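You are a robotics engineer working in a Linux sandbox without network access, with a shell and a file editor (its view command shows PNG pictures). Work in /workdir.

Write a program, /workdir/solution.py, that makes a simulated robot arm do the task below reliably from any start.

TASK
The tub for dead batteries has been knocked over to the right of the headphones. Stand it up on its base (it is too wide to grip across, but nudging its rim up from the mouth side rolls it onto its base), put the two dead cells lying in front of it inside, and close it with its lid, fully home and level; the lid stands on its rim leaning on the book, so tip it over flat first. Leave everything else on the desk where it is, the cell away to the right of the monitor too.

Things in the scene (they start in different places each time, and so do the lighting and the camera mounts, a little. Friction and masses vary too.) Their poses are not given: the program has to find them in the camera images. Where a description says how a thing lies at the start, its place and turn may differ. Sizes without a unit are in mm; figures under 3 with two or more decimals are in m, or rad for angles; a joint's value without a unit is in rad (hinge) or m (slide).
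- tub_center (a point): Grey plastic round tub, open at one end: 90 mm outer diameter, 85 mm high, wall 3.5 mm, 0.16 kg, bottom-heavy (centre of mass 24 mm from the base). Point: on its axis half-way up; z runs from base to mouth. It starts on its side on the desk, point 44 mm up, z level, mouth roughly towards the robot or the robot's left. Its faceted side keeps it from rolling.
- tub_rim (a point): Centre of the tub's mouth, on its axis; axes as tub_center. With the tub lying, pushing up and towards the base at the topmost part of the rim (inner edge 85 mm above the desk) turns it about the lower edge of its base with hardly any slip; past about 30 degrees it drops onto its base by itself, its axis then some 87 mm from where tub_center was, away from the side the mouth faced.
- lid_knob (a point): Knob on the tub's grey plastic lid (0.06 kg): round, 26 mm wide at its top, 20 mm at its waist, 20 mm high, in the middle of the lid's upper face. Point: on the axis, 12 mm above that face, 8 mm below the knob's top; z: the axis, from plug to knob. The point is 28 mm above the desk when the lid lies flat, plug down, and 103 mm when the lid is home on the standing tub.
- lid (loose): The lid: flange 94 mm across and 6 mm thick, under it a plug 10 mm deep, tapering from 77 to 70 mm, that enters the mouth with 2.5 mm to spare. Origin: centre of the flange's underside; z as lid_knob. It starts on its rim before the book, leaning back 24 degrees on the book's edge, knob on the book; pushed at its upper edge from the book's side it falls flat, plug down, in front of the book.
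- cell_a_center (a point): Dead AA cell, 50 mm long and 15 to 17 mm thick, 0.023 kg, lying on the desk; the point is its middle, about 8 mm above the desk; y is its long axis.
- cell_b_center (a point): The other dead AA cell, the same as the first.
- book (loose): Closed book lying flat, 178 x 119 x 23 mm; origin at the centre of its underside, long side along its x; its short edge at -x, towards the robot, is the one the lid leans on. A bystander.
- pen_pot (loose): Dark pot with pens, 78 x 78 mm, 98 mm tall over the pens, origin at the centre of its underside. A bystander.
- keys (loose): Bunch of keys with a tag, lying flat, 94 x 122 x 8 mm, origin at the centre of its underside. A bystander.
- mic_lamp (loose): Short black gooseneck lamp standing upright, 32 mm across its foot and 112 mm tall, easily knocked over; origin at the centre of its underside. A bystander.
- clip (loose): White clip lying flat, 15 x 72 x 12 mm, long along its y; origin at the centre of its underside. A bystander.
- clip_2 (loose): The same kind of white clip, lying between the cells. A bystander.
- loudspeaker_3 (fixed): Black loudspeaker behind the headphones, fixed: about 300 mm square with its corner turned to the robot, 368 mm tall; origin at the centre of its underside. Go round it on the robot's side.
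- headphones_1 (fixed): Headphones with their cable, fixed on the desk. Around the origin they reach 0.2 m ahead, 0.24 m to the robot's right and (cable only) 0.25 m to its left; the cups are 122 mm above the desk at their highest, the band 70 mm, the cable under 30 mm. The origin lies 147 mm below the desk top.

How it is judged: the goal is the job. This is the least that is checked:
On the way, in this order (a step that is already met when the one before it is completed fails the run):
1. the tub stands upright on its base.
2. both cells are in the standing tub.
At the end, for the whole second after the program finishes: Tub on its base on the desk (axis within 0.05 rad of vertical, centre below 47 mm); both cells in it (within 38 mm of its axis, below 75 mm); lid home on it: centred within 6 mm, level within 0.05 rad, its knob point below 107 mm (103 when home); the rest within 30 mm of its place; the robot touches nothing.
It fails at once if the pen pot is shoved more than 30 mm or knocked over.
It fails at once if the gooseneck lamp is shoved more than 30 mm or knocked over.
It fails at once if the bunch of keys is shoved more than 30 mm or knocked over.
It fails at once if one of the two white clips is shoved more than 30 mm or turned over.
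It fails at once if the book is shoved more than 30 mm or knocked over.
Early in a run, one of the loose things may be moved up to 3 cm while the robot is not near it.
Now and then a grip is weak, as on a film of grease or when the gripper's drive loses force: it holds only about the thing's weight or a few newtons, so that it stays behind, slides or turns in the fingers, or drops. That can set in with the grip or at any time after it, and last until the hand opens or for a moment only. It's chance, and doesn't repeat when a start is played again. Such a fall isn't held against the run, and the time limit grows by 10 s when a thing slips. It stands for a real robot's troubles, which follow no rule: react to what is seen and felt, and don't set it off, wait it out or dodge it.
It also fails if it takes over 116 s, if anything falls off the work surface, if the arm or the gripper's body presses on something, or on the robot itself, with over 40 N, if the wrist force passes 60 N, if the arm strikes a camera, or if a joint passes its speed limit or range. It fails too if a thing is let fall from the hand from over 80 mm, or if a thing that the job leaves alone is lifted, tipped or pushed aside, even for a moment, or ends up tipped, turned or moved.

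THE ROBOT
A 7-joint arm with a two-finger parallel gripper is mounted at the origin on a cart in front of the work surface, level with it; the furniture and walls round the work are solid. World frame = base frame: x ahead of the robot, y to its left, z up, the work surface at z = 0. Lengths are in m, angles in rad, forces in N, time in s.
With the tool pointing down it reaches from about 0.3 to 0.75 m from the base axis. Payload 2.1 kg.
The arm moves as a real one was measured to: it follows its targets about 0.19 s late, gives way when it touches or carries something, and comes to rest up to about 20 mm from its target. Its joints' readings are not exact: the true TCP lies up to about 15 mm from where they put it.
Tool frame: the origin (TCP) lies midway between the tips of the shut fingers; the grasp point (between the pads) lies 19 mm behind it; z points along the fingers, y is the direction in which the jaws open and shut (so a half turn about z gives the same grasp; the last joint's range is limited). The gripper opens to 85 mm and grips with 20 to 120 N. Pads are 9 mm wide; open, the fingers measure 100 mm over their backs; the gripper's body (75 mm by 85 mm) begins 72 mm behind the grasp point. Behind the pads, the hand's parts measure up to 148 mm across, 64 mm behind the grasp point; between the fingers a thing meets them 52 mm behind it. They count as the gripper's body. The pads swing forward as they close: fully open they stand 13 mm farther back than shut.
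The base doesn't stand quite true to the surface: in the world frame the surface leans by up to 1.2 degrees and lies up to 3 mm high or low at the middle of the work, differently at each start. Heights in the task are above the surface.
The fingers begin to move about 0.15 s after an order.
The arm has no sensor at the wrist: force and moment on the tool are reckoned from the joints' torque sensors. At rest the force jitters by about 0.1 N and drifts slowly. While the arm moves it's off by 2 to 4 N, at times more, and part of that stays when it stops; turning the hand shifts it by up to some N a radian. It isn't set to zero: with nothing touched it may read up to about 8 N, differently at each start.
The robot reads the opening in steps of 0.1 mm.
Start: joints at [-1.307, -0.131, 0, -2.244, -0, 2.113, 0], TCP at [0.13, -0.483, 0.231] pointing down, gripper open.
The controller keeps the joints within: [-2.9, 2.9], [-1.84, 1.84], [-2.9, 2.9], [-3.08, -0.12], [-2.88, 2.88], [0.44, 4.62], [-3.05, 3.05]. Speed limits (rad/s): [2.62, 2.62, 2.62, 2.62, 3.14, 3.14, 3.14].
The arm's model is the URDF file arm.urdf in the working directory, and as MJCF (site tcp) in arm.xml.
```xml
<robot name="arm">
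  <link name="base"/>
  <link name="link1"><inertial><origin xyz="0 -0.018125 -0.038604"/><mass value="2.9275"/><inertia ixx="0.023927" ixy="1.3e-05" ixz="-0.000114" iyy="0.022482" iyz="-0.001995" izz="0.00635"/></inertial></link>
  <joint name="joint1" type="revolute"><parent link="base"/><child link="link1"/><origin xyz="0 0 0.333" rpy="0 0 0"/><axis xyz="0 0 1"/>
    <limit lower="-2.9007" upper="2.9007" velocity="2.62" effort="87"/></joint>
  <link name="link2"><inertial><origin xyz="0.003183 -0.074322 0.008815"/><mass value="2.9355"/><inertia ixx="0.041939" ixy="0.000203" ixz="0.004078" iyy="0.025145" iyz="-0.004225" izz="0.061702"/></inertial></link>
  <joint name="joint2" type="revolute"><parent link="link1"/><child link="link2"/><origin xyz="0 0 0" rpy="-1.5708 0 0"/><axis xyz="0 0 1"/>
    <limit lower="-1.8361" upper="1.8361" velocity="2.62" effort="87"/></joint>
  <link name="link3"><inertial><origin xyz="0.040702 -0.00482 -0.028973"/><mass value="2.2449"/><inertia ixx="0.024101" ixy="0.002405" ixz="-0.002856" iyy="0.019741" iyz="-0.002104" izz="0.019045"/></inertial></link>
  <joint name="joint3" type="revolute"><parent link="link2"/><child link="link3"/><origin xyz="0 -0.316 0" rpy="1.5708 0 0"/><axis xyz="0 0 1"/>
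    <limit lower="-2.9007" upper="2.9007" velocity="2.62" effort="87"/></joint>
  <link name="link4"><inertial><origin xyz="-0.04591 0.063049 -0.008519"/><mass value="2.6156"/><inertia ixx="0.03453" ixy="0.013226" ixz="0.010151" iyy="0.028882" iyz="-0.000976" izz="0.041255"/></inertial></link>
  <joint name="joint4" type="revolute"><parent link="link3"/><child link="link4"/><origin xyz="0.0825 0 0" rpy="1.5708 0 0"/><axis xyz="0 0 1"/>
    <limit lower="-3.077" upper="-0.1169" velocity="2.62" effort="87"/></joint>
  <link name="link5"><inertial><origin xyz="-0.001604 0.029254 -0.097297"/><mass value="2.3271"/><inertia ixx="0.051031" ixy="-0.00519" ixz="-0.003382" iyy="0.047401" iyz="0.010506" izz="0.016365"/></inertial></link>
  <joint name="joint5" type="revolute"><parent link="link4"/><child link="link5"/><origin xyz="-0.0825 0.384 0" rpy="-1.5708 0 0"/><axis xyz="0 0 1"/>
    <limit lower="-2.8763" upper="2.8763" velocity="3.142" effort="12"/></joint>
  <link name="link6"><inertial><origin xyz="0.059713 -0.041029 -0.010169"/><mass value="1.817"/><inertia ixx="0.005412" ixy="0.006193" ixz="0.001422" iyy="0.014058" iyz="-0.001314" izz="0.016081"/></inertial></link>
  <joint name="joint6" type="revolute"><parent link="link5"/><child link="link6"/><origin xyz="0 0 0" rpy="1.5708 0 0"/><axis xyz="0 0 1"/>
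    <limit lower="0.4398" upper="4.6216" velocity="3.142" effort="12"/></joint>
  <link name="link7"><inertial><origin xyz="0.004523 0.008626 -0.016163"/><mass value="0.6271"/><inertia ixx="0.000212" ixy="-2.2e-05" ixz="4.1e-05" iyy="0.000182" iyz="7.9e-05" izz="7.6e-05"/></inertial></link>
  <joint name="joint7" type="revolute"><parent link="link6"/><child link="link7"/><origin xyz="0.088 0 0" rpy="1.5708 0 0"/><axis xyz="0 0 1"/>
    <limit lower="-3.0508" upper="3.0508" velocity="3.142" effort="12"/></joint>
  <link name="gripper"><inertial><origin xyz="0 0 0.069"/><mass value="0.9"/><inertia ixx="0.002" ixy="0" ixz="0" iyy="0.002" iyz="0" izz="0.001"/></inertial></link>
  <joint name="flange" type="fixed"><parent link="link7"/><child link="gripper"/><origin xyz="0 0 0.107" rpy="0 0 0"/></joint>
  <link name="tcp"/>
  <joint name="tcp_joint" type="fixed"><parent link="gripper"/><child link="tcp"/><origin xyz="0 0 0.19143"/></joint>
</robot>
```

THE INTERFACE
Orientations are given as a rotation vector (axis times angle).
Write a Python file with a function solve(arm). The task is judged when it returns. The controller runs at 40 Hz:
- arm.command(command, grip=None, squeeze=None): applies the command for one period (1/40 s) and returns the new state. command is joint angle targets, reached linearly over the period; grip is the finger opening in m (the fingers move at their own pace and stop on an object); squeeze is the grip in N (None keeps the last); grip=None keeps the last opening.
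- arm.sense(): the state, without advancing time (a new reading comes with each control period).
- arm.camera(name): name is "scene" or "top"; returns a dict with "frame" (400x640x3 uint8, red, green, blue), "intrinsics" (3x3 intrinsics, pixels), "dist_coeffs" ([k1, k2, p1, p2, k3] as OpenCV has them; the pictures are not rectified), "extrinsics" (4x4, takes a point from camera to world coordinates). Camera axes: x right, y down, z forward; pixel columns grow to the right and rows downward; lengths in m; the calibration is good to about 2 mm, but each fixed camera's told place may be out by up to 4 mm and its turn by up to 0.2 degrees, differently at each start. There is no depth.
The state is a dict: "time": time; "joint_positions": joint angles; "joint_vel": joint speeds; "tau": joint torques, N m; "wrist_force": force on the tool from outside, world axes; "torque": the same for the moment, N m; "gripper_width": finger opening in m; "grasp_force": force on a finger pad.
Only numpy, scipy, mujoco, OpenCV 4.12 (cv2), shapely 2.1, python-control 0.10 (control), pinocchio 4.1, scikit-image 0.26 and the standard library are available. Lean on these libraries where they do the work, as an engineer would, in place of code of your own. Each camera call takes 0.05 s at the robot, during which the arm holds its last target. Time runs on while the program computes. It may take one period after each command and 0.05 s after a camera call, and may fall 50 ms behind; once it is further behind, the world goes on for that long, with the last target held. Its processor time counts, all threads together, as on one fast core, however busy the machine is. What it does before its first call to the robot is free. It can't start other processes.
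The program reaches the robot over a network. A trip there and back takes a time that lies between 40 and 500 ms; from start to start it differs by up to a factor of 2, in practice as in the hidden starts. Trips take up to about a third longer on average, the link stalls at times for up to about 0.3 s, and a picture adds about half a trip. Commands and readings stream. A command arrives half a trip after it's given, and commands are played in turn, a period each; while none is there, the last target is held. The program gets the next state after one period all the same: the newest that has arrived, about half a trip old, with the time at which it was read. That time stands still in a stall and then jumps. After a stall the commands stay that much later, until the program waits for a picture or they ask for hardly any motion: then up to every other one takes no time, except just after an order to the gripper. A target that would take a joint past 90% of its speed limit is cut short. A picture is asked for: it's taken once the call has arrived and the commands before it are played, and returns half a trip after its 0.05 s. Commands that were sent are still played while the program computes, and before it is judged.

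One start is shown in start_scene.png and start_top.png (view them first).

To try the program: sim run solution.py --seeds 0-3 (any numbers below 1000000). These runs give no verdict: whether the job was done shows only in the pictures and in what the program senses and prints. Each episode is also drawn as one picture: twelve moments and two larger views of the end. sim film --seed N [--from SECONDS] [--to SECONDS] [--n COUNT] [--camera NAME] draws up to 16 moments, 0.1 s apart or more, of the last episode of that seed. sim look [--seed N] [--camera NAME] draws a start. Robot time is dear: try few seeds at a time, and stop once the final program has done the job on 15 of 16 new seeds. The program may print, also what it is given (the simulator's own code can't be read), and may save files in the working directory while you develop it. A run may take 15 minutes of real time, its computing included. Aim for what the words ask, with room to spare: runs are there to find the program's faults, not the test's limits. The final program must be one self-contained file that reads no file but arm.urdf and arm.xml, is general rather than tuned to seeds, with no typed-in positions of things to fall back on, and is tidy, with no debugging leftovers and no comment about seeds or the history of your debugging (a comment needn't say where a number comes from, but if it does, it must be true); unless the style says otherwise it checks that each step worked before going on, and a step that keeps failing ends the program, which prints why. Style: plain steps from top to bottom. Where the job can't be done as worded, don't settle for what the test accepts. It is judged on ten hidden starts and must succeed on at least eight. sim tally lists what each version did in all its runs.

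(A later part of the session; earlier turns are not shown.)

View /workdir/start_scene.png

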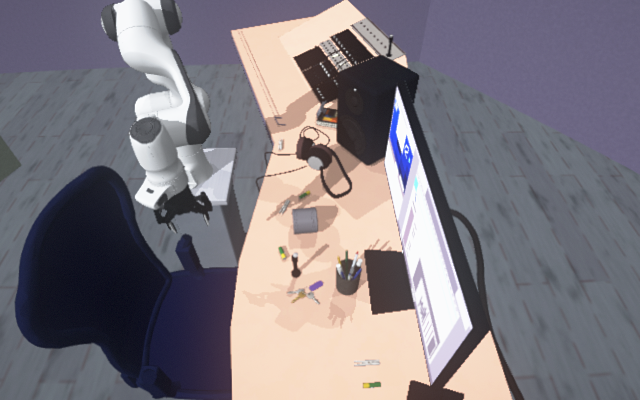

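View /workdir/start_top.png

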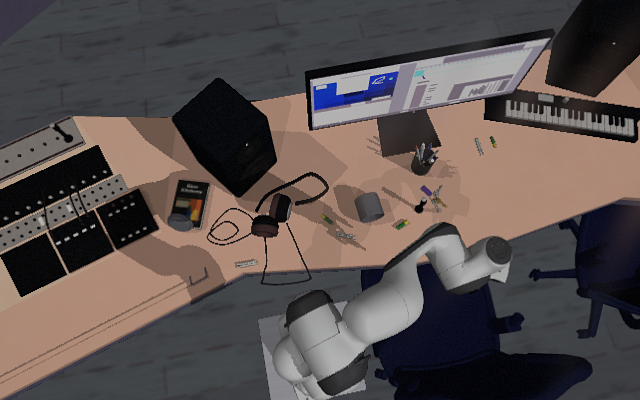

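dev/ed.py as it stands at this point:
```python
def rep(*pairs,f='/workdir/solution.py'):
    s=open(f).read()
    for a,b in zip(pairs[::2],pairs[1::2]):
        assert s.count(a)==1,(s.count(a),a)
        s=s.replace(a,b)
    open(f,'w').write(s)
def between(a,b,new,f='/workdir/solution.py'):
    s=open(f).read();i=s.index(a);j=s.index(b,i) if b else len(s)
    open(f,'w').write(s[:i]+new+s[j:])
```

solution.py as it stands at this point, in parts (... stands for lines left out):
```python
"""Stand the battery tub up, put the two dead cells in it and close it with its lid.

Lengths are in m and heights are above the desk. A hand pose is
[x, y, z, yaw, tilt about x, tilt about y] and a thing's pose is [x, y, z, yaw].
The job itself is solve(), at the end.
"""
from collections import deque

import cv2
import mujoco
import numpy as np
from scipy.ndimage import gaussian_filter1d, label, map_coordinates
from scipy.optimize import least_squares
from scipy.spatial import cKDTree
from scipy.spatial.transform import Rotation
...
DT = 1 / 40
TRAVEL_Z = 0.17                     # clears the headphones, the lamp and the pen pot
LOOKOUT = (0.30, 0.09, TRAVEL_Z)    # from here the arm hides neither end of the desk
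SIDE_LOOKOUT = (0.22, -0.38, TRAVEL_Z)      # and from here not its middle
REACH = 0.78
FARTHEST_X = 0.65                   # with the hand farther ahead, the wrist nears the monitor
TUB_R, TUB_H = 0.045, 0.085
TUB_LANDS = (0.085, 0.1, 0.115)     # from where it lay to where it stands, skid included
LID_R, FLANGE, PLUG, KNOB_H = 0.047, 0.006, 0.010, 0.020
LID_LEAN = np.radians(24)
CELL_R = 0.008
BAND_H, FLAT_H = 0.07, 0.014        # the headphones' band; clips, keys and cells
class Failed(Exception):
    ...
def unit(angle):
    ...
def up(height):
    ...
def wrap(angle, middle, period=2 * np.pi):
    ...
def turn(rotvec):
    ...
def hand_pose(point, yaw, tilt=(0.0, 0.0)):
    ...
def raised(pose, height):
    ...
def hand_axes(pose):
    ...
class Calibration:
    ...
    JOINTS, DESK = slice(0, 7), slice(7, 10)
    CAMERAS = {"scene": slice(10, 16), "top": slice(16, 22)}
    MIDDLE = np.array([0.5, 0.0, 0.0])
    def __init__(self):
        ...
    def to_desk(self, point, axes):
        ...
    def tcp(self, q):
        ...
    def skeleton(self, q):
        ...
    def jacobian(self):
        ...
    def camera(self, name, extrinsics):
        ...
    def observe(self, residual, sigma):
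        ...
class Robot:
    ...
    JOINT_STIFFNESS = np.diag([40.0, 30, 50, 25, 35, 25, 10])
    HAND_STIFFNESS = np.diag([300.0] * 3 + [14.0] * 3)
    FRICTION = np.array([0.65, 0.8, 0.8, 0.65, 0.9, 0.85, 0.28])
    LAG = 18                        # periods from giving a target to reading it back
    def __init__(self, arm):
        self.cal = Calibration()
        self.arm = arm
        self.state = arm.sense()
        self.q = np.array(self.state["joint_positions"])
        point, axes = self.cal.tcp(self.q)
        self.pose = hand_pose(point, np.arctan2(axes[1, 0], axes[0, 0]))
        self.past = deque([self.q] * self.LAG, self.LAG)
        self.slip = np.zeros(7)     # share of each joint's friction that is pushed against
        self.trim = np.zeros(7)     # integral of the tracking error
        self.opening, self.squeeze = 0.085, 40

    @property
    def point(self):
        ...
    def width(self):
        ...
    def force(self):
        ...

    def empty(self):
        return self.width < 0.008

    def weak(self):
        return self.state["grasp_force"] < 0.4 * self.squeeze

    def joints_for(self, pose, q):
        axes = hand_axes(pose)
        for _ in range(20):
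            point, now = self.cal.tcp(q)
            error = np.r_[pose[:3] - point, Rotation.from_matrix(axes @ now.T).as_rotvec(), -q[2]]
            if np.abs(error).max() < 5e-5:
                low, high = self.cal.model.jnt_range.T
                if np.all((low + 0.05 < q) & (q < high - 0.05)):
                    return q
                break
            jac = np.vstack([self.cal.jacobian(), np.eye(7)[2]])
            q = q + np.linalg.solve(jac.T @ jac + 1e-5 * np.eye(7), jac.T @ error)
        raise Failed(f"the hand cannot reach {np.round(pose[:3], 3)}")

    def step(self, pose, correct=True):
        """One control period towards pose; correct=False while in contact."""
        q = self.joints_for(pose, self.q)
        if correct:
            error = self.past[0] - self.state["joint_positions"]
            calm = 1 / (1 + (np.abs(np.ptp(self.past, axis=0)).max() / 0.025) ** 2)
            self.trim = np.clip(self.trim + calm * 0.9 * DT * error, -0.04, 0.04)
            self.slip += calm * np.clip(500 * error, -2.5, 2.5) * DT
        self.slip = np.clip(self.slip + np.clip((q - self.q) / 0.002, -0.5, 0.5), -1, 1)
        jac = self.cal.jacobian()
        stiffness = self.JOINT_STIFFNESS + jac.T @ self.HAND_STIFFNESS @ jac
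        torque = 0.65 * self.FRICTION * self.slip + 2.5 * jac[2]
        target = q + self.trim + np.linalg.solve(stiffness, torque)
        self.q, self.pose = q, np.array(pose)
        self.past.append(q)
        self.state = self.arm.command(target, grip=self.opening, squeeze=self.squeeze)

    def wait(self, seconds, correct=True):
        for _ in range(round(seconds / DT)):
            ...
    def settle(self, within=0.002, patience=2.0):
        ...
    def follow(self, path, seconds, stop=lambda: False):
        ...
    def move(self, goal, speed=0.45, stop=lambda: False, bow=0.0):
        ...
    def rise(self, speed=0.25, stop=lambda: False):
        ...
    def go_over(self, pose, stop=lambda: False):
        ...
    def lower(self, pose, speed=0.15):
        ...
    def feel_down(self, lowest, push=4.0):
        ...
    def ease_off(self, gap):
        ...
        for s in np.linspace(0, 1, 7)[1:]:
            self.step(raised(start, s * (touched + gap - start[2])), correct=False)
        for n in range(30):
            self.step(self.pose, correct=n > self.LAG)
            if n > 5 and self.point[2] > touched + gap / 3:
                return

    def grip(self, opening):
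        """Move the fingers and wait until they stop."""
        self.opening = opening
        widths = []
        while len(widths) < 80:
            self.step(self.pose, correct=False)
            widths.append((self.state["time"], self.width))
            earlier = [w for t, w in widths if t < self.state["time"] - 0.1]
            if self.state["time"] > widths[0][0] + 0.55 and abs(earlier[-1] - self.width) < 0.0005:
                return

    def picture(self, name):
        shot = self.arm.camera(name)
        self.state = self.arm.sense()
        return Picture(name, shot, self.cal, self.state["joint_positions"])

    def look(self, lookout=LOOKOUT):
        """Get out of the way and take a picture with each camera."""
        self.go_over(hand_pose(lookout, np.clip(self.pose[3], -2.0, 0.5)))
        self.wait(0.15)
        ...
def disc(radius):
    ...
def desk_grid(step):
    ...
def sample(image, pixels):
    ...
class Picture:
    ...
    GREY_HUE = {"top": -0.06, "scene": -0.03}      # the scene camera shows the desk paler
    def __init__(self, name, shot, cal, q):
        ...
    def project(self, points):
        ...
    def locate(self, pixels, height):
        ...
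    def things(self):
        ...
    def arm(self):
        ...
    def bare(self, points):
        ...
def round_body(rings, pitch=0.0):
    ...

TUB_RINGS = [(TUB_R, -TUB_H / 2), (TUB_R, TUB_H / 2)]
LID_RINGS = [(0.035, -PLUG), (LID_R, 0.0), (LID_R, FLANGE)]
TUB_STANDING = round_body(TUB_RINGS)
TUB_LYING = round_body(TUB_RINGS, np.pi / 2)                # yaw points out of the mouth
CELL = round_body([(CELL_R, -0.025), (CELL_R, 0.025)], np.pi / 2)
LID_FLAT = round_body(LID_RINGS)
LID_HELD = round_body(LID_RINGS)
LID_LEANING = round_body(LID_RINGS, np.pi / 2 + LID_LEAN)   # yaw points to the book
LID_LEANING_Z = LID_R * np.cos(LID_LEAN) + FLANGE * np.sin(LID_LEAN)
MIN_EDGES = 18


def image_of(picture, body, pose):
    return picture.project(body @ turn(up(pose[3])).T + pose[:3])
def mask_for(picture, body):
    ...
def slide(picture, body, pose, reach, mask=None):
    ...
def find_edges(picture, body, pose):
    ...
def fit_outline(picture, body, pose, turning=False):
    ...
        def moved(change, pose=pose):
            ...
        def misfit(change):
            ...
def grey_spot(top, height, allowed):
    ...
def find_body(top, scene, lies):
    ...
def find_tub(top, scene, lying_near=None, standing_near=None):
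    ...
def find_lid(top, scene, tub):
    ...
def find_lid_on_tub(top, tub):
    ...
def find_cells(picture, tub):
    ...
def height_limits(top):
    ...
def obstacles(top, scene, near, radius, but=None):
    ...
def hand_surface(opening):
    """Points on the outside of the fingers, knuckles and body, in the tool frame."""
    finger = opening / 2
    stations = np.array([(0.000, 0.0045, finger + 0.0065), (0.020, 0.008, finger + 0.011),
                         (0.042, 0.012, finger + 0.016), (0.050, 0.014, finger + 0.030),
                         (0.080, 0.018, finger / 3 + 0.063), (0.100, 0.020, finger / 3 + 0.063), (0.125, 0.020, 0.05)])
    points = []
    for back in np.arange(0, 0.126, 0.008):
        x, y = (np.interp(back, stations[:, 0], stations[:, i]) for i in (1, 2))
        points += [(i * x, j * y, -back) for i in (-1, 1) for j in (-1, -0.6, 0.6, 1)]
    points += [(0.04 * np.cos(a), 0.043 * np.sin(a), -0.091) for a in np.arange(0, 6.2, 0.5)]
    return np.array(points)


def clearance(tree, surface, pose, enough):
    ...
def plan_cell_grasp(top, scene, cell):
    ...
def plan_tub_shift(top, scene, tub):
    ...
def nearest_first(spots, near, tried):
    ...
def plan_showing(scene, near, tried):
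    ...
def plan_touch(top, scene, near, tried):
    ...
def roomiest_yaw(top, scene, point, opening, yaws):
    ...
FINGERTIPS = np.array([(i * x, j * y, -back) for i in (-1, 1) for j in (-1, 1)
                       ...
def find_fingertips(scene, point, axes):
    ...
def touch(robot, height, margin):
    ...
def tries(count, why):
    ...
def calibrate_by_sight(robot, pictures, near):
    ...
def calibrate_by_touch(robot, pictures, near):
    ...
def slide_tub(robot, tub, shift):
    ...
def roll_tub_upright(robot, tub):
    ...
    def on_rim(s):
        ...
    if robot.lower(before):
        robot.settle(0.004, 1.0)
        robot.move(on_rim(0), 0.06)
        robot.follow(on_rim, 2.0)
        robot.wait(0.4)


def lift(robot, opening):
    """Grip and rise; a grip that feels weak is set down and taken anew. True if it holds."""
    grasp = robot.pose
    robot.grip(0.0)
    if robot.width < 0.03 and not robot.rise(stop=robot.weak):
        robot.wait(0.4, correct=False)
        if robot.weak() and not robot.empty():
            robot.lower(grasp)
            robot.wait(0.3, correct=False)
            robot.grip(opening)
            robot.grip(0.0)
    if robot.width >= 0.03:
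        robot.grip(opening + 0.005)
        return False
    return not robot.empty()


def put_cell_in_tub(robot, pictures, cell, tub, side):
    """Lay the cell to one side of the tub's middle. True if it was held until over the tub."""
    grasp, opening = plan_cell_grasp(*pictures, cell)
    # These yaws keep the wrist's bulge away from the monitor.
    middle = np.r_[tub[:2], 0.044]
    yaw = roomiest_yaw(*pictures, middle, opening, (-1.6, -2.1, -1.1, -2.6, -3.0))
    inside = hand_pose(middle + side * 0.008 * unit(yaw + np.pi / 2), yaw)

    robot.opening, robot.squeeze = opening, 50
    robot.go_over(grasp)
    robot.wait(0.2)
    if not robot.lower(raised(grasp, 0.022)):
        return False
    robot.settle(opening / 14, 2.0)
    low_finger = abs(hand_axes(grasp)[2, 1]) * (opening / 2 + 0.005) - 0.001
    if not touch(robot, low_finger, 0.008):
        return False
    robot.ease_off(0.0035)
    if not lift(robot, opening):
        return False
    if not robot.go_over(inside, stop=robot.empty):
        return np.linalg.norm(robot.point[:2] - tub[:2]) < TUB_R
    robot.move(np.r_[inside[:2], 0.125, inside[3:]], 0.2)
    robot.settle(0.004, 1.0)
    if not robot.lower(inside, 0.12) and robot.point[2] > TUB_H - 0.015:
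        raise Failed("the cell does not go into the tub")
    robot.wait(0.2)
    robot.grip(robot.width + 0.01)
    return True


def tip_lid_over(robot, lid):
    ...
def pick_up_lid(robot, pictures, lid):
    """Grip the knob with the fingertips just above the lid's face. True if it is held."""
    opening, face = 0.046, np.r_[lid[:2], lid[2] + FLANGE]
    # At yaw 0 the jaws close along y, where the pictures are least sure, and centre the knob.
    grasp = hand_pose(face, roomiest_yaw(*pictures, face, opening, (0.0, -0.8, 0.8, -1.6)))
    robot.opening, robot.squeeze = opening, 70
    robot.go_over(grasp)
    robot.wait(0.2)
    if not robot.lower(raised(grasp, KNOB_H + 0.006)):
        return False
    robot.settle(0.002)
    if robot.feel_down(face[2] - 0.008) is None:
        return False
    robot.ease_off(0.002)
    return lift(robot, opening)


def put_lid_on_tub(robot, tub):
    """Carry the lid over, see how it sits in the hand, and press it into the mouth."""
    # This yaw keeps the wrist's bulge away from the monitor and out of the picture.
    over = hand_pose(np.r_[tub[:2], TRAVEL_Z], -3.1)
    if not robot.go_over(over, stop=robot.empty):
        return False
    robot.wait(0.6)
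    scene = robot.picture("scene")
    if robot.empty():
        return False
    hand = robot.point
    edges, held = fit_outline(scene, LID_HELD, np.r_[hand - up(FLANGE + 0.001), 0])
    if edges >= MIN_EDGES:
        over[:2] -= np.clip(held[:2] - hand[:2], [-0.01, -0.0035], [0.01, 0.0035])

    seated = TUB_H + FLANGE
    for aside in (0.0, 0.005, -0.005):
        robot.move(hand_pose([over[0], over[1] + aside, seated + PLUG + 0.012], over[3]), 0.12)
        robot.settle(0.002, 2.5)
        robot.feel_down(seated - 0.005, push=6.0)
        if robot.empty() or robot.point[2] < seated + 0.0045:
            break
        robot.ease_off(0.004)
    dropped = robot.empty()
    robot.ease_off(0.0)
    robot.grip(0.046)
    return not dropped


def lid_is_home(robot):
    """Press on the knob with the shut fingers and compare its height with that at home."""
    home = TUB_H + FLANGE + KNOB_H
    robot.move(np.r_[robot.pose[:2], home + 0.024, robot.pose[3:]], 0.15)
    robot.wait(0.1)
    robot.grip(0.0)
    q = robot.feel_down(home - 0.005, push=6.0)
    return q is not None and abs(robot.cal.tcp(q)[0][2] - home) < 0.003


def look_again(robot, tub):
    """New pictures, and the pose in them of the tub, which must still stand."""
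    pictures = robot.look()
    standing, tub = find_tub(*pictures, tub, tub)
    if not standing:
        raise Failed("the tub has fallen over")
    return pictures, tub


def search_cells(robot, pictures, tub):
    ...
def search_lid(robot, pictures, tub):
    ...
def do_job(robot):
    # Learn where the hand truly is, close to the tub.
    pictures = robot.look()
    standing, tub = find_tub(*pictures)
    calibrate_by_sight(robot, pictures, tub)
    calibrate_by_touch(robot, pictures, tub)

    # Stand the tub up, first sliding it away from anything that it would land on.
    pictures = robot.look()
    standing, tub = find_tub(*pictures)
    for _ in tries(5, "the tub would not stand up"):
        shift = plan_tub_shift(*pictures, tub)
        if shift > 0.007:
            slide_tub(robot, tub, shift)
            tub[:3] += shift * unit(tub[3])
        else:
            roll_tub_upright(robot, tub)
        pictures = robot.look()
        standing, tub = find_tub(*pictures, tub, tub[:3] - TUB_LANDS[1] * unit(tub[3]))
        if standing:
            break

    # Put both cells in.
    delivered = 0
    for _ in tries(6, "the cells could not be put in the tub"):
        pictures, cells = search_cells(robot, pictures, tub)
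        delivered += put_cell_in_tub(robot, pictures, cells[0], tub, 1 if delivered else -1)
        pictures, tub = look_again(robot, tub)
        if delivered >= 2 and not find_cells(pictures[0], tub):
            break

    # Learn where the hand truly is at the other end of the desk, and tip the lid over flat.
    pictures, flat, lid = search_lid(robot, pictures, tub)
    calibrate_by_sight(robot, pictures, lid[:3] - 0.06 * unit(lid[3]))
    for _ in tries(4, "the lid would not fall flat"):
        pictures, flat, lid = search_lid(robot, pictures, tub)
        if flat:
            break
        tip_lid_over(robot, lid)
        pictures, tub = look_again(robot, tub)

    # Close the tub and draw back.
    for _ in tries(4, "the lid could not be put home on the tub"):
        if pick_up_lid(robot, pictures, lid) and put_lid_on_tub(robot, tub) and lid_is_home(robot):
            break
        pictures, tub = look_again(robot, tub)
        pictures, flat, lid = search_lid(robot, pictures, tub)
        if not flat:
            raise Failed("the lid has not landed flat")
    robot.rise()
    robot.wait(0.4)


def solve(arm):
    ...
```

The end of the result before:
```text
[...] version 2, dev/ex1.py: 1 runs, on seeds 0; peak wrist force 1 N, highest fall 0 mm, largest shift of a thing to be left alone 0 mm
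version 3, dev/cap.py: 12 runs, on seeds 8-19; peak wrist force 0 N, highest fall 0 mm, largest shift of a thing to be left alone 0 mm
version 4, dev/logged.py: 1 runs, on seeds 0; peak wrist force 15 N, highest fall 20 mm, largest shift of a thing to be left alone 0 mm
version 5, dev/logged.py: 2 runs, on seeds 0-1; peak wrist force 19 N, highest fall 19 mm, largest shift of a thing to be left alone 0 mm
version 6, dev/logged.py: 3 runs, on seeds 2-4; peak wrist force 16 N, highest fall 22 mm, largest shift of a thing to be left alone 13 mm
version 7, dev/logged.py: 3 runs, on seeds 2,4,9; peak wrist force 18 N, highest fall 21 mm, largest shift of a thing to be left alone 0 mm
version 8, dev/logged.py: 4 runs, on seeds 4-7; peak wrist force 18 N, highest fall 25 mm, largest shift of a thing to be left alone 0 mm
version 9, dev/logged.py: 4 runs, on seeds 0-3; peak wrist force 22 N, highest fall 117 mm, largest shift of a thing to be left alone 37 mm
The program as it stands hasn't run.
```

```bash
cd /workdir/dev && cp ../solution.py sol_before_fixes.py && cat > e_final.py <<'EOF'
from ed import *
rep('''        self.opening, self.squeeze = 0.085, 40
''','''        self.opening, self.squeeze = 0.085, 40
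        self.held_at = self.q       # joint readings when the fingers last held something
''',
'''    def joints_for(self''','''    def last_held_near(self, place, distance):
        return np.linalg.norm(self.cal.tcp(self.held_at)[0][:2] - place[:2]) < distance

    def joints_for(self''',
'''grip=self.opening, squeeze=self.squeeze)
''','''grip=self.opening, squeeze=self.squeeze)
        if self.state["grasp_force"] > 0.5 and not self.empty():
            self.held_at = np.array(self.state["joint_positions"])
''',
'''LID_HELD = round_body(LID_RINGS)
''','''LID_HELD = LID_FLAT.copy()                                  # told apart in mask_for
''',
''' (0.100, 0.020, finger / 3 + 0.063), (0.125, 0.020, 0.05)])''',
''' (0.100, 0.020, finger / 3 + 0.063),
                         (0.125, 0.020, 0.05)])''',
'''The job itself is solve(), at the end.''','''The job itself is do_job(), at the end.''',
'''        robot.ease_off(0.0035)''' if False else '''    grasp = hand_pose(face, roomiest_yaw(*pictures, face, opening, (0.0, -0.8, 0.8, -1.6)))
''','''    yaws = (0.0, -0.8, 0.8, -1.6) if lid[1] > -0.2 * lid[0] else (-3.1, -2.3, -1.6, -0.8)
    grasp = hand_pose(face, roomiest_yaw(*pictures, face, opening, yaws))
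''',
'''    # At yaw 0 the jaws close along y, where the pictures are least sure, and centre the knob.
''','''    # At the first yaw the jaws close along y, where the pictures are least sure, and centre it.
''',
'''    standing, tub = find_tub(*pictures)
    calibrate_by_sight''','''    _, tub = find_tub(*pictures)
    calibrate_by_sight''',
'''    standing, tub = find_tub(*pictures)
    for _''','''    _, tub = find_tub(*pictures)
    for _''')
between('''    def grip(self, opening)''','''    def picture(self''','''    def grip(self, opening):
        """Move the fingers and wait until they have moved and stopped."""
        self.opening, start = opening, self.width
        readings = []
        while len(readings) < 80:
            self.step(self.pose, correct=False)
            now = self.state["time"]
            readings.append((now, self.width))
            moved = abs(self.width - start) > 0.002 or abs(self.width - opening) < 0.002
            if moved and now > readings[0][0] + 0.55:
                earlier = [width for time, width in readings if time < now - 0.1]
                if abs(earlier[-1] - self.width) < 0.0005:
                    return

''')
between('''def lift(robot''','''def put_cell_in_tub''','''def lift(robot, opening):
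    """Grip and rise; a grip that feels weak is set down and taken anew. True if it holds."""
    grasp = robot.pose
    robot.grip(0.0)
    if robot.width < 0.03 and not robot.rise(stop=robot.weak) and not robot.empty():
        robot.lower(grasp)
        robot.wait(0.3, correct=False)
        if robot.empty():
            return False
        robot.grip(opening)
        robot.grip(0.0)
    if robot.width >= 0.03:
        robot.grip(opening + 0.005)
        return False
    return not robot.empty()


''')
between('''    if not robot.go_over(inside, stop''','''    if not robot.lower(inside''','''    if robot.go_over(inside, stop=robot.empty):
        robot.move(np.r_[inside[:2], 0.125, inside[3:]], 0.2)
        robot.settle(0.004, 1.0)
    if robot.empty():
        return robot.last_held_near(tub, TUB_R)
''')
between('''    seated = TUB_H + FLANGE
''','''def look_again''','''    seated = TUB_H + FLANGE
    robot.move(np.r_[over[:2], seated + PLUG + 0.012, over[3:]], 0.12)
    robot.settle(0.002, 2.5)
    if not robot.empty():
        robot.feel_down(seated - 0.005, push=6.0)
        robot.ease_off(0.0)
    robot.grip(0.046)
    return robot.last_held_near(tub, 0.015)


def lid_is_home(robot, tub):
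    """Press on the knob with the shut fingers and compare its height with that at home."""
    home = TUB_H + FLANGE + KNOB_H
    robot.move(raised(robot.pose, max(home + 0.024 - robot.pose[2], 0)), 0.15)
    robot.wait(0.1)
    robot.pose[:2] = tub[:2]
    robot.grip(0.0)
    q = robot.feel_down(home - 0.005, push=6.0)
    return q is not None and abs(robot.cal.tcp(q)[0][2] - home) < 0.003


''')
EOF
grep -n "LID_HELD" ../solution.py; grep -h -A3 -B8 "lid_is_home False" ../data/*.txt | cut -c1-140 | head -120
```

```text
388:LID_HELD = round_body(LID_RINGS)
400:    return ~picture.desk if body is TUB_STANDING or body is LID_HELD else picture.grey
881:    edges, held = fit_outline(scene, LID_HELD, np.r_[hand - up(FLANGE + 0.001), 0])
```

```bash
cd /workdir/dev; grep -h -B14 "lid_is_home" ../data/*.txt | cut -c1-140 | head -150; cat /tmp/o.txt | grep -n "lid_is_home False" 
```

```text
  67.8   obs [-0.9 -2.4] -> [-0.3 -0.2] 
  67.8 find_lid (True, array([0.4605, 0.3956, 0.01  , 0.    ]))
  67.8 roomiest_yaw 0.0
  72.4   settle 2.0s [ 3.9  0.9 -1.3]
  73.9   feel [460.8 393.5  17.3] [ 0.3 -2.1 21.8]
  75.2   grip 0.0 0.02172 68.6 z 21.4
  75.2 pick_up_lid True
  79.3 held lid 57 [ 2.0568  2.3714 -7.    ]
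  80.9   settle 0.8s [ 0.1  1.5 -2.3]
  82.4   feel [ 494.9 -442.6   91.2] [ 0.9 -0.2 24.7]
  83.5   grip 0.046 0.04596 0.0 z 93.0
  83.5 put_lid_on_tub True
  85.0   grip 0.0 0.0 0.0 z 139.7
  86.5   feel [ 493.2 -442.2  110.2] [-0.8  0.2 19.4]
  86.5 lid_is_home True
--
  60.1   obs [-0.5 -1.8] -> [-0.2 -0.2] 
  60.1 find_lid (True, array([0.4505, 0.3904, 0.01  , 0.    ]))
  60.1 roomiest_yaw 0.8
  63.7   settle 1.0s [-1.2  1.5 -2.3]
  65.2   feel [451.3 390.5  15.4] [ 0.8  0.1 19.9]
  66.6   grip 0.0 0.02172 68.6 z 18.7
  66.6 pick_up_lid True
  70.7 held lid 48 [-2.7605 -0.0058 -7.    ]
  72.0   settle 0.5s [-0.6  1.3 -3.6]
  73.4   feel [ 572.7 -331.7   92.7] [ 1.1 -0.  22.4]
  74.6   grip 0.046 0.04596 0.0 z 93.5
  74.6 put_lid_on_tub True
  76.2   grip 0.0 0.0 0.0 z 138.3
  77.6   feel [ 571.5 -331.8  111.2] [-0.1 -0.1 19. ]
  77.6 lid_is_home True
--
  67.0   obs [-2.8  2.2] -> [-0.6 -0. ] 
  67.0 find_lid (True, array([0.4188, 0.3912, 0.01  , 0.    ]))
  67.0 roomiest_yaw 0.8
  70.5   settle 1.0s [-1.6  0.5  0.1]
  72.0   feel [419.7 390.6  18. ] [ 0.9 -0.6 19.5]
  73.2   grip 0.0 0.02172 68.7 z 22.4
  73.2 pick_up_lid True
  77.1 held lid 21 [ 2.0156  2.3231 -7.    ]
  80.4   settle 2.5s [ 1.4 -1.   0.6]
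  81.8   feel [ 550.3 -381.9   92.5] [-1.1  0.9 23. ]
  82.9   grip 0.046 0.04596 0.0 z 94.9
  82.9 put_lid_on_tub True
  84.4   grip 0.0 0.0 0.0 z 140.8
  85.9   feel [ 550.1 -381.2  110.6] [-1.3  1.6 19.9]
  85.9 lid_is_home True
--
  67.6   obs [ 1.8 -3.9] -> [ 0.3 -0.1] 
  67.6 find_lid (True, array([0.4697, 0.4008, 0.01  , 0.    ]))
  67.6 roomiest_yaw 0.0
  71.3   settle 1.2s [-1.8  0.4  1. ]
  72.8   feel [469.6 400.3  16.3] [-0.2 -0.5 19.3]
  74.0   grip 0.0 0.02148 68.6 z 20.6
  74.0 pick_up_lid True
  78.0 held lid 53 [ 3.5326  0.2585 -7.    ]
  81.3   settle 2.5s [ 1.4 -1.1  0.4]
  82.6   feel [ 514.2 -415.3   92.8] [-0.9  1.1 20.3]
  83.7   grip 0.046 0.04596 0.0 z 95.2
  83.7 put_lid_on_tub True
  85.2   grip 0.0 0.0 0.0 z 140.9
  86.6   feel [ 513.4 -414.9  111. ] [-1.7  1.4 19.5]
  86.6 lid_is_home True
--
  61.5   obs [ 3.9 -5.8] -> [ 0.8 -0.3] 
  61.5 find_lid (True, array([0.4625, 0.3882, 0.01  , 0.    ]))
  61.5 roomiest_yaw 0.8
  65.1   settle 1.1s [-1.8 -0.4  0.8]
  66.6   feel [463.9 385.9  16.5] [ 1.5 -2.3 19.5]
  67.9   grip 0.0 0.02148 68.6 z 19.8
  67.9 pick_up_lid True
  71.9 held lid 50 [-3.8835  1.8483 -7.    ]
  75.2   settle 2.5s [3.1 1.3 0.7]
  76.8   feel [ 683.3 -332.8   91.3] [-0.3  2.8 26.3]
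  78.1   grip 0.046 0.04596 0.0 z 93.8
  78.1 put_lid_on_tub True
  79.7   grip 0.0 0.0 0.0 z 140.0
  81.2   feel [ 682.5 -332.7  109.7] [-1.1  2.9 22.7]
  81.2 lid_is_home True
--
  80.3   settle 0.5s [-0.5 -0.5 -3.1]
  82.0   feel [ 523.7 -379.8   88.1] [ 0.9 -0.9 19.9]
  83.3   grip 0.0 0.021840000000000002 69.1 z 91.2
  85.2   grip 0.046 0.04596 0.0 z 90.4
  85.8   grip 0.0 0.021840000000000002 68.9 z 90.8
  85.8 lift True
  85.8 pick_up_lid True
  89.8 held lid 53 [ 1.5984  1.5718 -7.    ]
  91.5   settle 0.9s [-1.9  0.2 -3.4]
  93.0   feel [ 525.1 -385.    91.2] [-0.5 -1.3 23.2]
  94.2   grip 0.046 0.04596 0.0 z 93.3
  94.2 put_lid_on_tub True
  95.7   grip 0.0 0.0 0.0 z 140.0
  97.2   feel [ 524.7 -383.9  110.2] [-0.9 -0.1 20.2]
  97.2 lid_is_home True
--
  68.9   obs [1.6 0.3] -> [0.4 0.1] 
  68.9 find_lid (True, array([0.4419, 0.3951, 0.01  , 0.    ]))
  68.9 roomiest_yaw 0.8
  72.8   settle 1.4s [-1.8 -0.9  0.4]
  74.4   feel [441.8 395.3  15.6] [-0.1  0.2 20.9]
  76.1   grip 0.0 0.02172 68.7 z 19.2
  76.1 pick_up_lid True
  80.1 held lid 54 [ 0.6963 -1.4487 -7.    ]
  81.7   settle 0.8s [ 0.8  1.2 -3.5]
  83.3   feel [ 534.1 -424.7   92.3] [ 1.5 -0.1 28.8]
  84.6   grip 0.046 0.04596 0.0 z 93.8
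  84.6 put_lid_on_tub True
  86.2   grip 0.0 0.0 0.0 z 138.8
  87.6   feel [ 532.4 -423.9  110.8] [-0.2  0.6 20.1]
  87.6 lid_is_home True
--
  82.2 find_lid (True, array([0.4066, 0.3958, 0.01  , 0.    ]))
  82.2 roomiest_yaw 0.8
  85.3   settle 0.6s [-1.9 -0.  -2.1]
  86.8   feel [407.4 395.5  14. ] [ 0.7 -0.3 18.5]
  88.4   grip 0.0 0.02196 68.7 z 17.0
  89.3 lift True
  89.3 pick_up_lid True
  92.4 held lid 47 [-1.0166 -0.2965 -7.    ]
  94.1   settle 1.0s [-0.4  1.9 -3.5]
  95.6   feel [ 505.  -248.4   91. ] [ 1.1  0.1 22.3]
  96.7   grip 0.046 0.04596 0.0 z 92.9
  96.7 put_lid_on_tub True
  98.3   grip 0.0 0.0 0.0 z 140.1
  99.7   feel [ 503.3 -248.9  110.2] [-0.6 -0.4 17.2]
  99.7 lid_is_home True
289:     104.7 lid_is_home False
```

```bash
cd /workdir/dev; sed -n 255,305p /tmp/o.txt | cut -c1-150
```

```text
      67.5   obs [-0.1  0. ] -> [-0.1  0. ] 
      67.5 find_tub (True, array([ 0.521 , -0.42  ,  0.0425,  0.    ]))
      67.5   obs [ 1.2 -4.2] -> [ 0.1 -0.2] 
      67.5 find_lid (True, array([0.4702, 0.4015, 0.01  , 0.    ]))
      67.5 roomiest_yaw 0.0
      71.2   settle 1.2s [-1.4 -1.3  0.6]
      72.7   feel [470.7 400.   16.2] [ 0.5 -1.6 19.2]
      73.9   grip 0.0 0.02136 68.6 z 20.2
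      74.8 lift True
      74.8 pick_up_lid True
      75.4 INJECT lid [0.4352 0.2485 0.17  ]
      76.2 put_lid_on_tub False
      78.2   obs [ 0.  -0.1] -> [ 0.  -0.1] 
      78.2 find_tub (True, array([ 0.521 , -0.4197,  0.0425,  0.    ]))
      78.2 find_lid (False, None)
      78.2 find_lid_on_tub None
      80.7 find_lid (True, array([0.4251, 0.1625, 0.01  , 0.    ]))
      80.7 roomiest_yaw -1.6
      84.8   settle 1.0s [-0.7 -1.8 -1.3]
      86.0   feel [427.9 162.2  23.6] [ 2.8 -0.4 17.6]
      87.2   grip 0.0 0.021240000000000002 68.6 z 27.5
      88.0 lift True
      88.0 pick_up_lid True
      90.6 held lid 41 [ 4.4001 -6.2779 -7.    ]
      91.9   settle 0.5s [ 0.5  1.9 -1.6]
      93.0   feel [ 517.9 -414.4  100.5] [ 1.2  1.8 22. ]
      95.7   settle 1.8s [ 1.9  0.6 -0.3]
      96.8   feel [ 513.5 -408.9   99.8] [-3.2  2.3 19.8]
      99.3   settle 1.7s [-2.  -0.1  0.4]
     100.6   feel [ 516.7 -419.8   98.3] [ 0.1  1.4 23.5]
     102.1   grip 0.046 0.04596 0.0 z 100.5
     102.1 put_lid_on_tub True
     103.6   grip 0.0 0.0 0.0 z 138.3
     104.7   feel [ 516.3 -419.2  115.4] [-0.3  2.  14.9]
     104.7 lid_is_home False
     107.7   obs [ 1.6 -4.8] -> [ 1.4 -4.2] 
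     107.7 find_tub (True, array([ 0.5224, -0.4213,  0.0425,  0.    ]))
     107.7   obs [ 22.8 -25.5] -> [ 22.8 -25.5] REJECTED
     107.7 find_lid (True, array([ 0.5467, -0.44  ,  0.01  ,  0.    ]))
     107.7 roomiest_yaw -0.8
     111.2 pick_up_lid False
     114.2   obs [ 0.9 -4.5] -> [ 0.8 -4. ] 
     114.2 find_tub (True, array([ 0.5208, -0.4193,  0.0425,  0.    ]))
     114.2 find_lid (False, None)
     114.2 find_lid_on_tub [ 0.5148 -0.4143  0.088   0.    ]
     114.2 roomiest_yaw -0.8
     118.7   settle 2.0s [ 2.4 -1.6  0.8]
     120.4   feel [ 513.5 -412.9   88.9] [-1.3  1.4 19.2]
     121.5   grip 0.0 0.02112 68.4 z 93.3
     122.1 lift True
     122.1 pick_up_lid True
```

```bash
cd /workdir/dev && python - <<'EOF'
s=open('e_final.py').read()
a=s.index('    robot.move(raised(robot.pose, max(home'); b=s.index("''')",a)
s=s[:a]+'''    robot.move(np.r_[robot.pose[:2], home + 0.024, robot.pose[3:]], 0.15)
    above = np.r_[tub[:2], robot.pose[2:]]
    for _ in range(2):
        robot.move(above, 0.15)
        robot.grip(0.0)
        q = robot.feel_down(home - 0.005, push=6.0)
        if q is not None and abs(robot.cal.tcp(q)[0][2] - home) < 0.003:
            return True
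    return False


'''+s[b:]
s+='''
between("def search_lid(","def do_job(","""def search_lid(robot, pictures, tub):
    \\"\\"\\"As find_lid, with the pictures it is in, looking behind the arm if need be.\\"\\"\\"
    flat, lid = find_lid(*pictures, tub)
    if lid is None:
        pictures = robot.look(SIDE_LOOKOUT)
        flat, lid = find_lid(*pictures, tub)
    if lid is None:
        raise Failed("the lid is not to be seen")
    return pictures, flat, lid


""")
between("    # Close the tub and draw back.","    robot.rise()\\n    robot.wait(0.4)","""    # Close the tub and draw back.
    for _ in tries(4, "the lid could not be put home on the tub"):
        if (pick_up_lid(robot, pictures, lid) and put_lid_on_tub(robot, tub)
                and lid_is_home(robot, tub)):
            break
        pictures, tub = look_again(robot, tub)
        lid = find_lid_on_tub(pictures[0], tub) if robot.last_held_near(tub, 0.15) else None
        if lid is None:
            pictures, flat, lid = search_lid(robot, pictures, tub)
            if not flat:
                raise Failed("the lid has not landed flat")
""")
rep('"""The cells left on the desk and the pictures they are in, looking behind the arm if need be."""',
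    '"""The cells left on the desk and their pictures, looking behind the arm if need be."""')
'''
open('e_final.py','w').write(s)
EOF
python e_final.py && awk 'length>100{print FILENAME":"FNR": "length}' ../solution.py; python -m pyflakes ../solution.py; cp wrap0.py wrap.py; diff sol_before_fixes.py ../solution.py | head -220
```

```text
5c5
< The job itself is solve(), at the end.
---
> The job itself is do_job(), at the end.
146a147
>         self.held_at = self.q       # joint readings when the fingers last held something
165a167,169
>     def last_held_near(self, place, distance):
>         return np.linalg.norm(self.cal.tcp(self.held_at)[0][:2] - place[:2]) < distance
> 
195a200,201
>         if self.state["grasp_force"] > 0.5 and not self.empty():
>             self.held_at = np.array(self.state["joint_positions"])
270,273c276,279
<         """Move the fingers and wait until they stop."""
<         self.opening = opening
<         widths = []
<         while len(widths) < 80:
---
>         """Move the fingers and wait until they have moved and stopped."""
>         self.opening, start = opening, self.width
>         readings = []
>         while len(readings) < 80:
275,278c281,287
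<             widths.append((self.state["time"], self.width))
<             earlier = [w for t, w in widths if t < self.state["time"] - 0.1]
<             if self.state["time"] > widths[0][0] + 0.55 and abs(earlier[-1] - self.width) < 0.0005:
<                 return
---
>             now = self.state["time"]
>             readings.append((now, self.width))
>             moved = abs(self.width - start) > 0.002 or abs(self.width - opening) < 0.002
>             if moved and now > readings[0][0] + 0.55:
>                 earlier = [width for time, width in readings if time < now - 0.1]
>                 if abs(earlier[-1] - self.width) < 0.0005:
>                     return
388c397
< LID_HELD = round_body(LID_RINGS)
---
> LID_HELD = LID_FLAT.copy()                                  # told apart in mask_for
593c602,603
<                          (0.080, 0.018, finger / 3 + 0.063), (0.100, 0.020, finger / 3 + 0.063), (0.125, 0.020, 0.05)])
---
>                          (0.080, 0.018, finger / 3 + 0.063), (0.100, 0.020, finger / 3 + 0.063),
>                          (0.125, 0.020, 0.05)])
795,801c805,811
<     if robot.width < 0.03 and not robot.rise(stop=robot.weak):
<         robot.wait(0.4, correct=False)
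<         if robot.weak() and not robot.empty():
<             robot.lower(grasp)
<             robot.wait(0.3, correct=False)
<             robot.grip(opening)
<             robot.grip(0.0)
---
>     if robot.width < 0.03 and not robot.rise(stop=robot.weak) and not robot.empty():
>         robot.lower(grasp)
>         robot.wait(0.3, correct=False)
>         if robot.empty():
>             return False
>         robot.grip(opening)
>         robot.grip(0.0)
828,831c838,842
<     if not robot.go_over(inside, stop=robot.empty):
<         return np.linalg.norm(robot.point[:2] - tub[:2]) < TUB_R
<     robot.move(np.r_[inside[:2], 0.125, inside[3:]], 0.2)
<     robot.settle(0.004, 1.0)
---
>     if robot.go_over(inside, stop=robot.empty):
>         robot.move(np.r_[inside[:2], 0.125, inside[3:]], 0.2)
>         robot.settle(0.004, 1.0)
>     if robot.empty():
>         return robot.last_held_near(tub, TUB_R)
856,857c867,869
<     # At yaw 0 the jaws close along y, where the pictures are least sure, and centre the knob.
<     grasp = hand_pose(face, roomiest_yaw(*pictures, face, opening, (0.0, -0.8, 0.8, -1.6)))
---
>     # At the first yaw the jaws close along y, where the pictures are least sure, and centre it.
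>     yaws = (0.0, -0.8, 0.8, -1.6) if lid[1] > -0.2 * lid[0] else (-3.1, -2.3, -1.6, -0.8)
>     grasp = hand_pose(face, roomiest_yaw(*pictures, face, opening, yaws))
886,888c898,900
<     for aside in (0.0, 0.005, -0.005):
<         robot.move(hand_pose([over[0], over[1] + aside, seated + PLUG + 0.012], over[3]), 0.12)
<         robot.settle(0.002, 2.5)
---
>     robot.move(np.r_[over[:2], seated + PLUG + 0.012, over[3:]], 0.12)
>     robot.settle(0.002, 2.5)
>     if not robot.empty():
890,894c902
<         if robot.empty() or robot.point[2] < seated + 0.0045:
<             break
<         robot.ease_off(0.004)
<     dropped = robot.empty()
<     robot.ease_off(0.0)
---
>         robot.ease_off(0.0)
896c904
<     return not dropped
---
>     return robot.last_held_near(tub, 0.015)
899c907
< def lid_is_home(robot):
---
> def lid_is_home(robot, tub):
903,906c911,918
<     robot.wait(0.1)
<     robot.grip(0.0)
<     q = robot.feel_down(home - 0.005, push=6.0)
<     return q is not None and abs(robot.cal.tcp(q)[0][2] - home) < 0.003
---
>     above = np.r_[tub[:2], robot.pose[2:]]
>     for _ in range(2):
>         robot.move(above, 0.15)
>         robot.grip(0.0)
>         q = robot.feel_down(home - 0.005, push=6.0)
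>         if q is not None and abs(robot.cal.tcp(q)[0][2] - home) < 0.003:
>             return True
>     return False
919c931
<     """The cells left on the desk and the pictures they are in, looking behind the arm if need be."""
---
>     """The cells left on the desk and their pictures, looking behind the arm if need be."""
930c942
<     """As find_lid, with the pictures it is in; also looks on the tub and behind the arm."""
---
>     """As find_lid, with the pictures it is in, looking behind the arm if need be."""
933,934d944
<         flat, lid = True, find_lid_on_tub(pictures[0], tub)
<     if lid is None:
945c955
<     standing, tub = find_tub(*pictures)
---
>     _, tub = find_tub(*pictures)
951c961
<     standing, tub = find_tub(*pictures)
---
>     _, tub = find_tub(*pictures)
985c995,996
<         if pick_up_lid(robot, pictures, lid) and put_lid_on_tub(robot, tub) and lid_is_home(robot):
---
>         if (pick_up_lid(robot, pictures, lid) and put_lid_on_tub(robot, tub)
>                 and lid_is_home(robot, tub)):
988,990c999,1003
<         pictures, flat, lid = search_lid(robot, pictures, tub)
<         if not flat:
<             raise Failed("the lid has not landed flat")
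---
>         lid = find_lid_on_tub(pictures[0], tub) if robot.last_held_near(tub, 0.15) else None
>         if lid is None:
>             pictures, flat, lid = search_lid(robot, pictures, tub)
>             if not flat:
>                 raise Failed("the lid has not landed flat")
```

```bash
cd /workdir/dev && python - <<'EOF'
from ed import *
rep("    # At the first yaw the jaws close along y, where the pictures are least sure, and centre it.\n",
    "    # At the first yaw the jaws centre the knob along y, where the pictures are least sure.\n")
EOF
cd /workdir; time sim run solution.py --seeds 100-103; sim tally | tail -2
```

```text
seed 100: ran (83.82 s, 0.58 s of it while the program computed)
  peaks (forces smoothed over 0.04 s; joint_speed as a share of its limit): {'wrist_N': 14.07, 'joint_speed': 0.76}
  printed:
    Done: the tub stands, with both cells in it and the lid home.
seed 101: ran (78.06 s, 0.6 s of it while the program computed)
  peaks (forces smoothed over 0.04 s; joint_speed as a share of its limit): {'wrist_N': 14.39, 'joint_speed': 0.8}
  printed:
    Done: the tub stands, with both cells in it and the lid home.
seed 102: ran (83.97 s, 0.59 s of it while the program computed)
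  peaks (forces smoothed over 0.04 s; joint_speed as a share of its limit): {'wrist_N': 14.66, 'joint_speed': 0.77}
  printed:
    Done: the tub stands, with both cells in it and the lid home.
seed 103: ran (76.0 s, 0.57 s of it while the program computed)
  peaks (forces smoothed over 0.04 s; joint_speed as a share of its limit): {'wrist_N': 17.69, 'joint_speed': 0.79}
  printed:
    Done: the tub stands, with both cells in it and the lid home.
seed 100 drawn, picture: /workdir/pics/film_42_100.png
seed 101 drawn, picture: /workdir/pics/film_42_101.png
seed 102 drawn, picture: /workdir/pics/film_42_102.png
seed 103 drawn, picture: /workdir/pics/film_42_103.png
4 run
version 9, dev/logged.py: 4 runs, on seeds 0-3; peak wrist force 22 N, highest fall 117 mm, largest shift of a thing to be left alone 37 mm
version 10, solution.py as it stands: 4 runs, on seeds 100-103; peak wrist force 18 N, highest fall 23 mm, largest shift of a thing to be left alone 0 mm

real	2m14.168s
user	0m0.031s
sys	0m0.005s
```

View /workdir/pics/film_42_100.png

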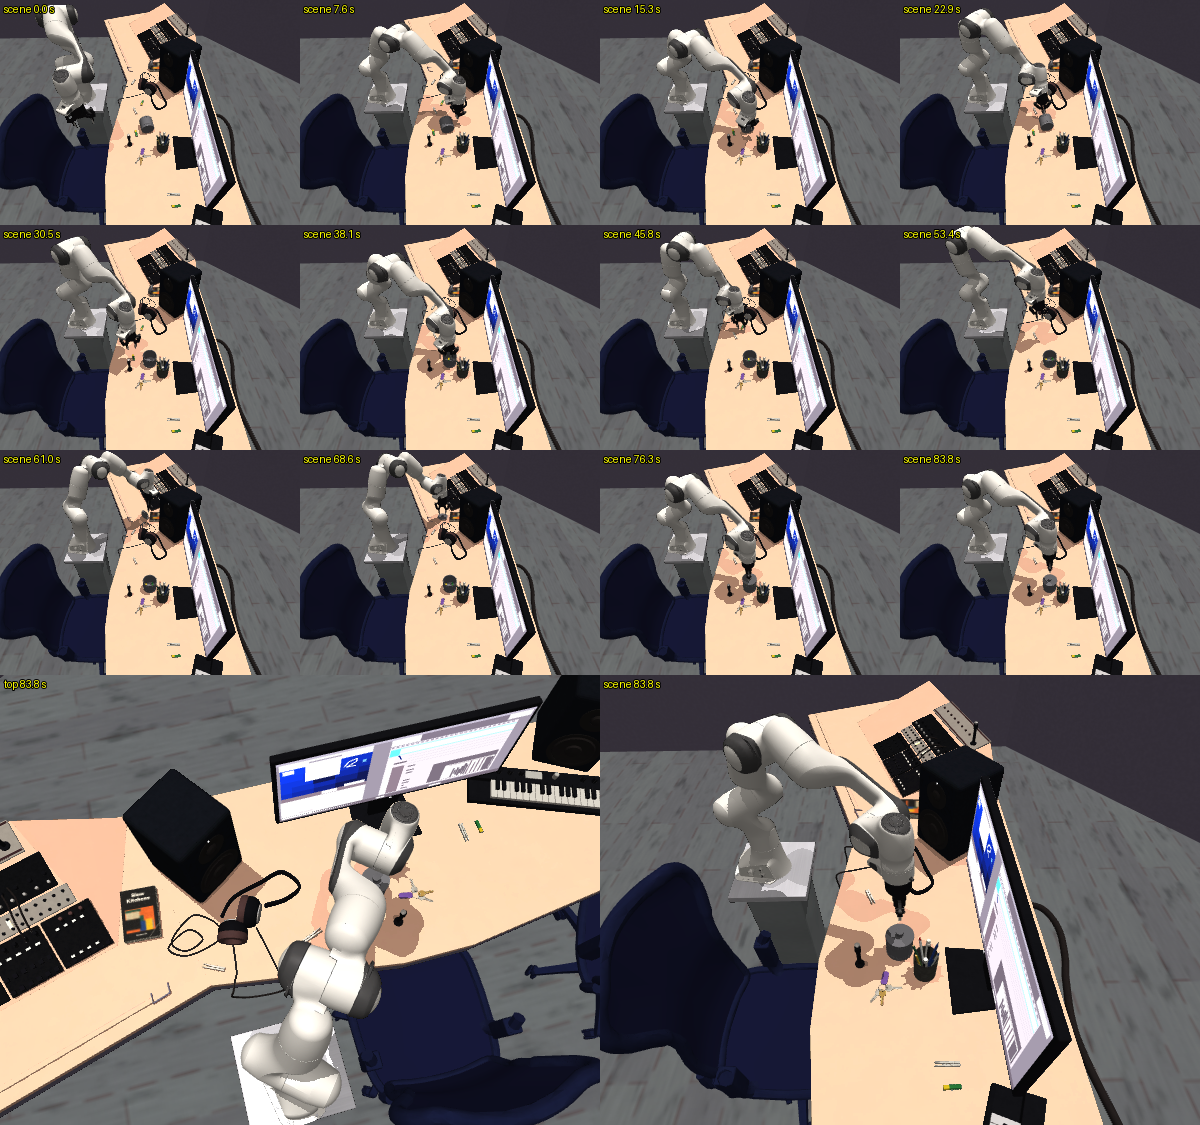

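```bash
cd /workdir; sim run solution.py --seeds 104-107 | grep -v drawn; sim tally | tail -1
```

```text
seed 104: ran (79.23 s, 0.57 s of it while the program computed)
  peaks (forces smoothed over 0.04 s; joint_speed as a share of its limit): {'wrist_N': 15.94, 'joint_speed': 0.79}
  printed:
    Done: the tub stands, with both cells in it and the lid home.
seed 105: ran (80.78 s, 0.52 s of it while the program computed)
  peaks (forces smoothed over 0.04 s; joint_speed as a share of its limit): {'wrist_N': 17.42, 'joint_speed': 0.79}
  printed:
    Done: the tub stands, with both cells in it and the lid home.
seed 106: ran (56.52 s, 0.46 s of it while the program computed)
  peaks (forces smoothed over 0.04 s; joint_speed as a share of its limit): {'wrist_N': 11.23, 'joint_speed': 0.83}
  printed:
    Stopped: the tub would not stand up.
seed 107: ran (81.27 s, 0.54 s of it while the program computed)
  peaks (forces smoothed over 0.04 s; joint_speed as a share of its limit): {'wrist_N': 14.49, 'joint_speed': 0.77}
  printed:
    Done: the tub stands, with both cells in it and the lid home.
4 run
version 10, solution.py as it stands: 8 runs, on seeds 100-107; peak wrist force 18 N, highest fall 23 mm, largest shift of a thing to be left alone 0 mm
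```

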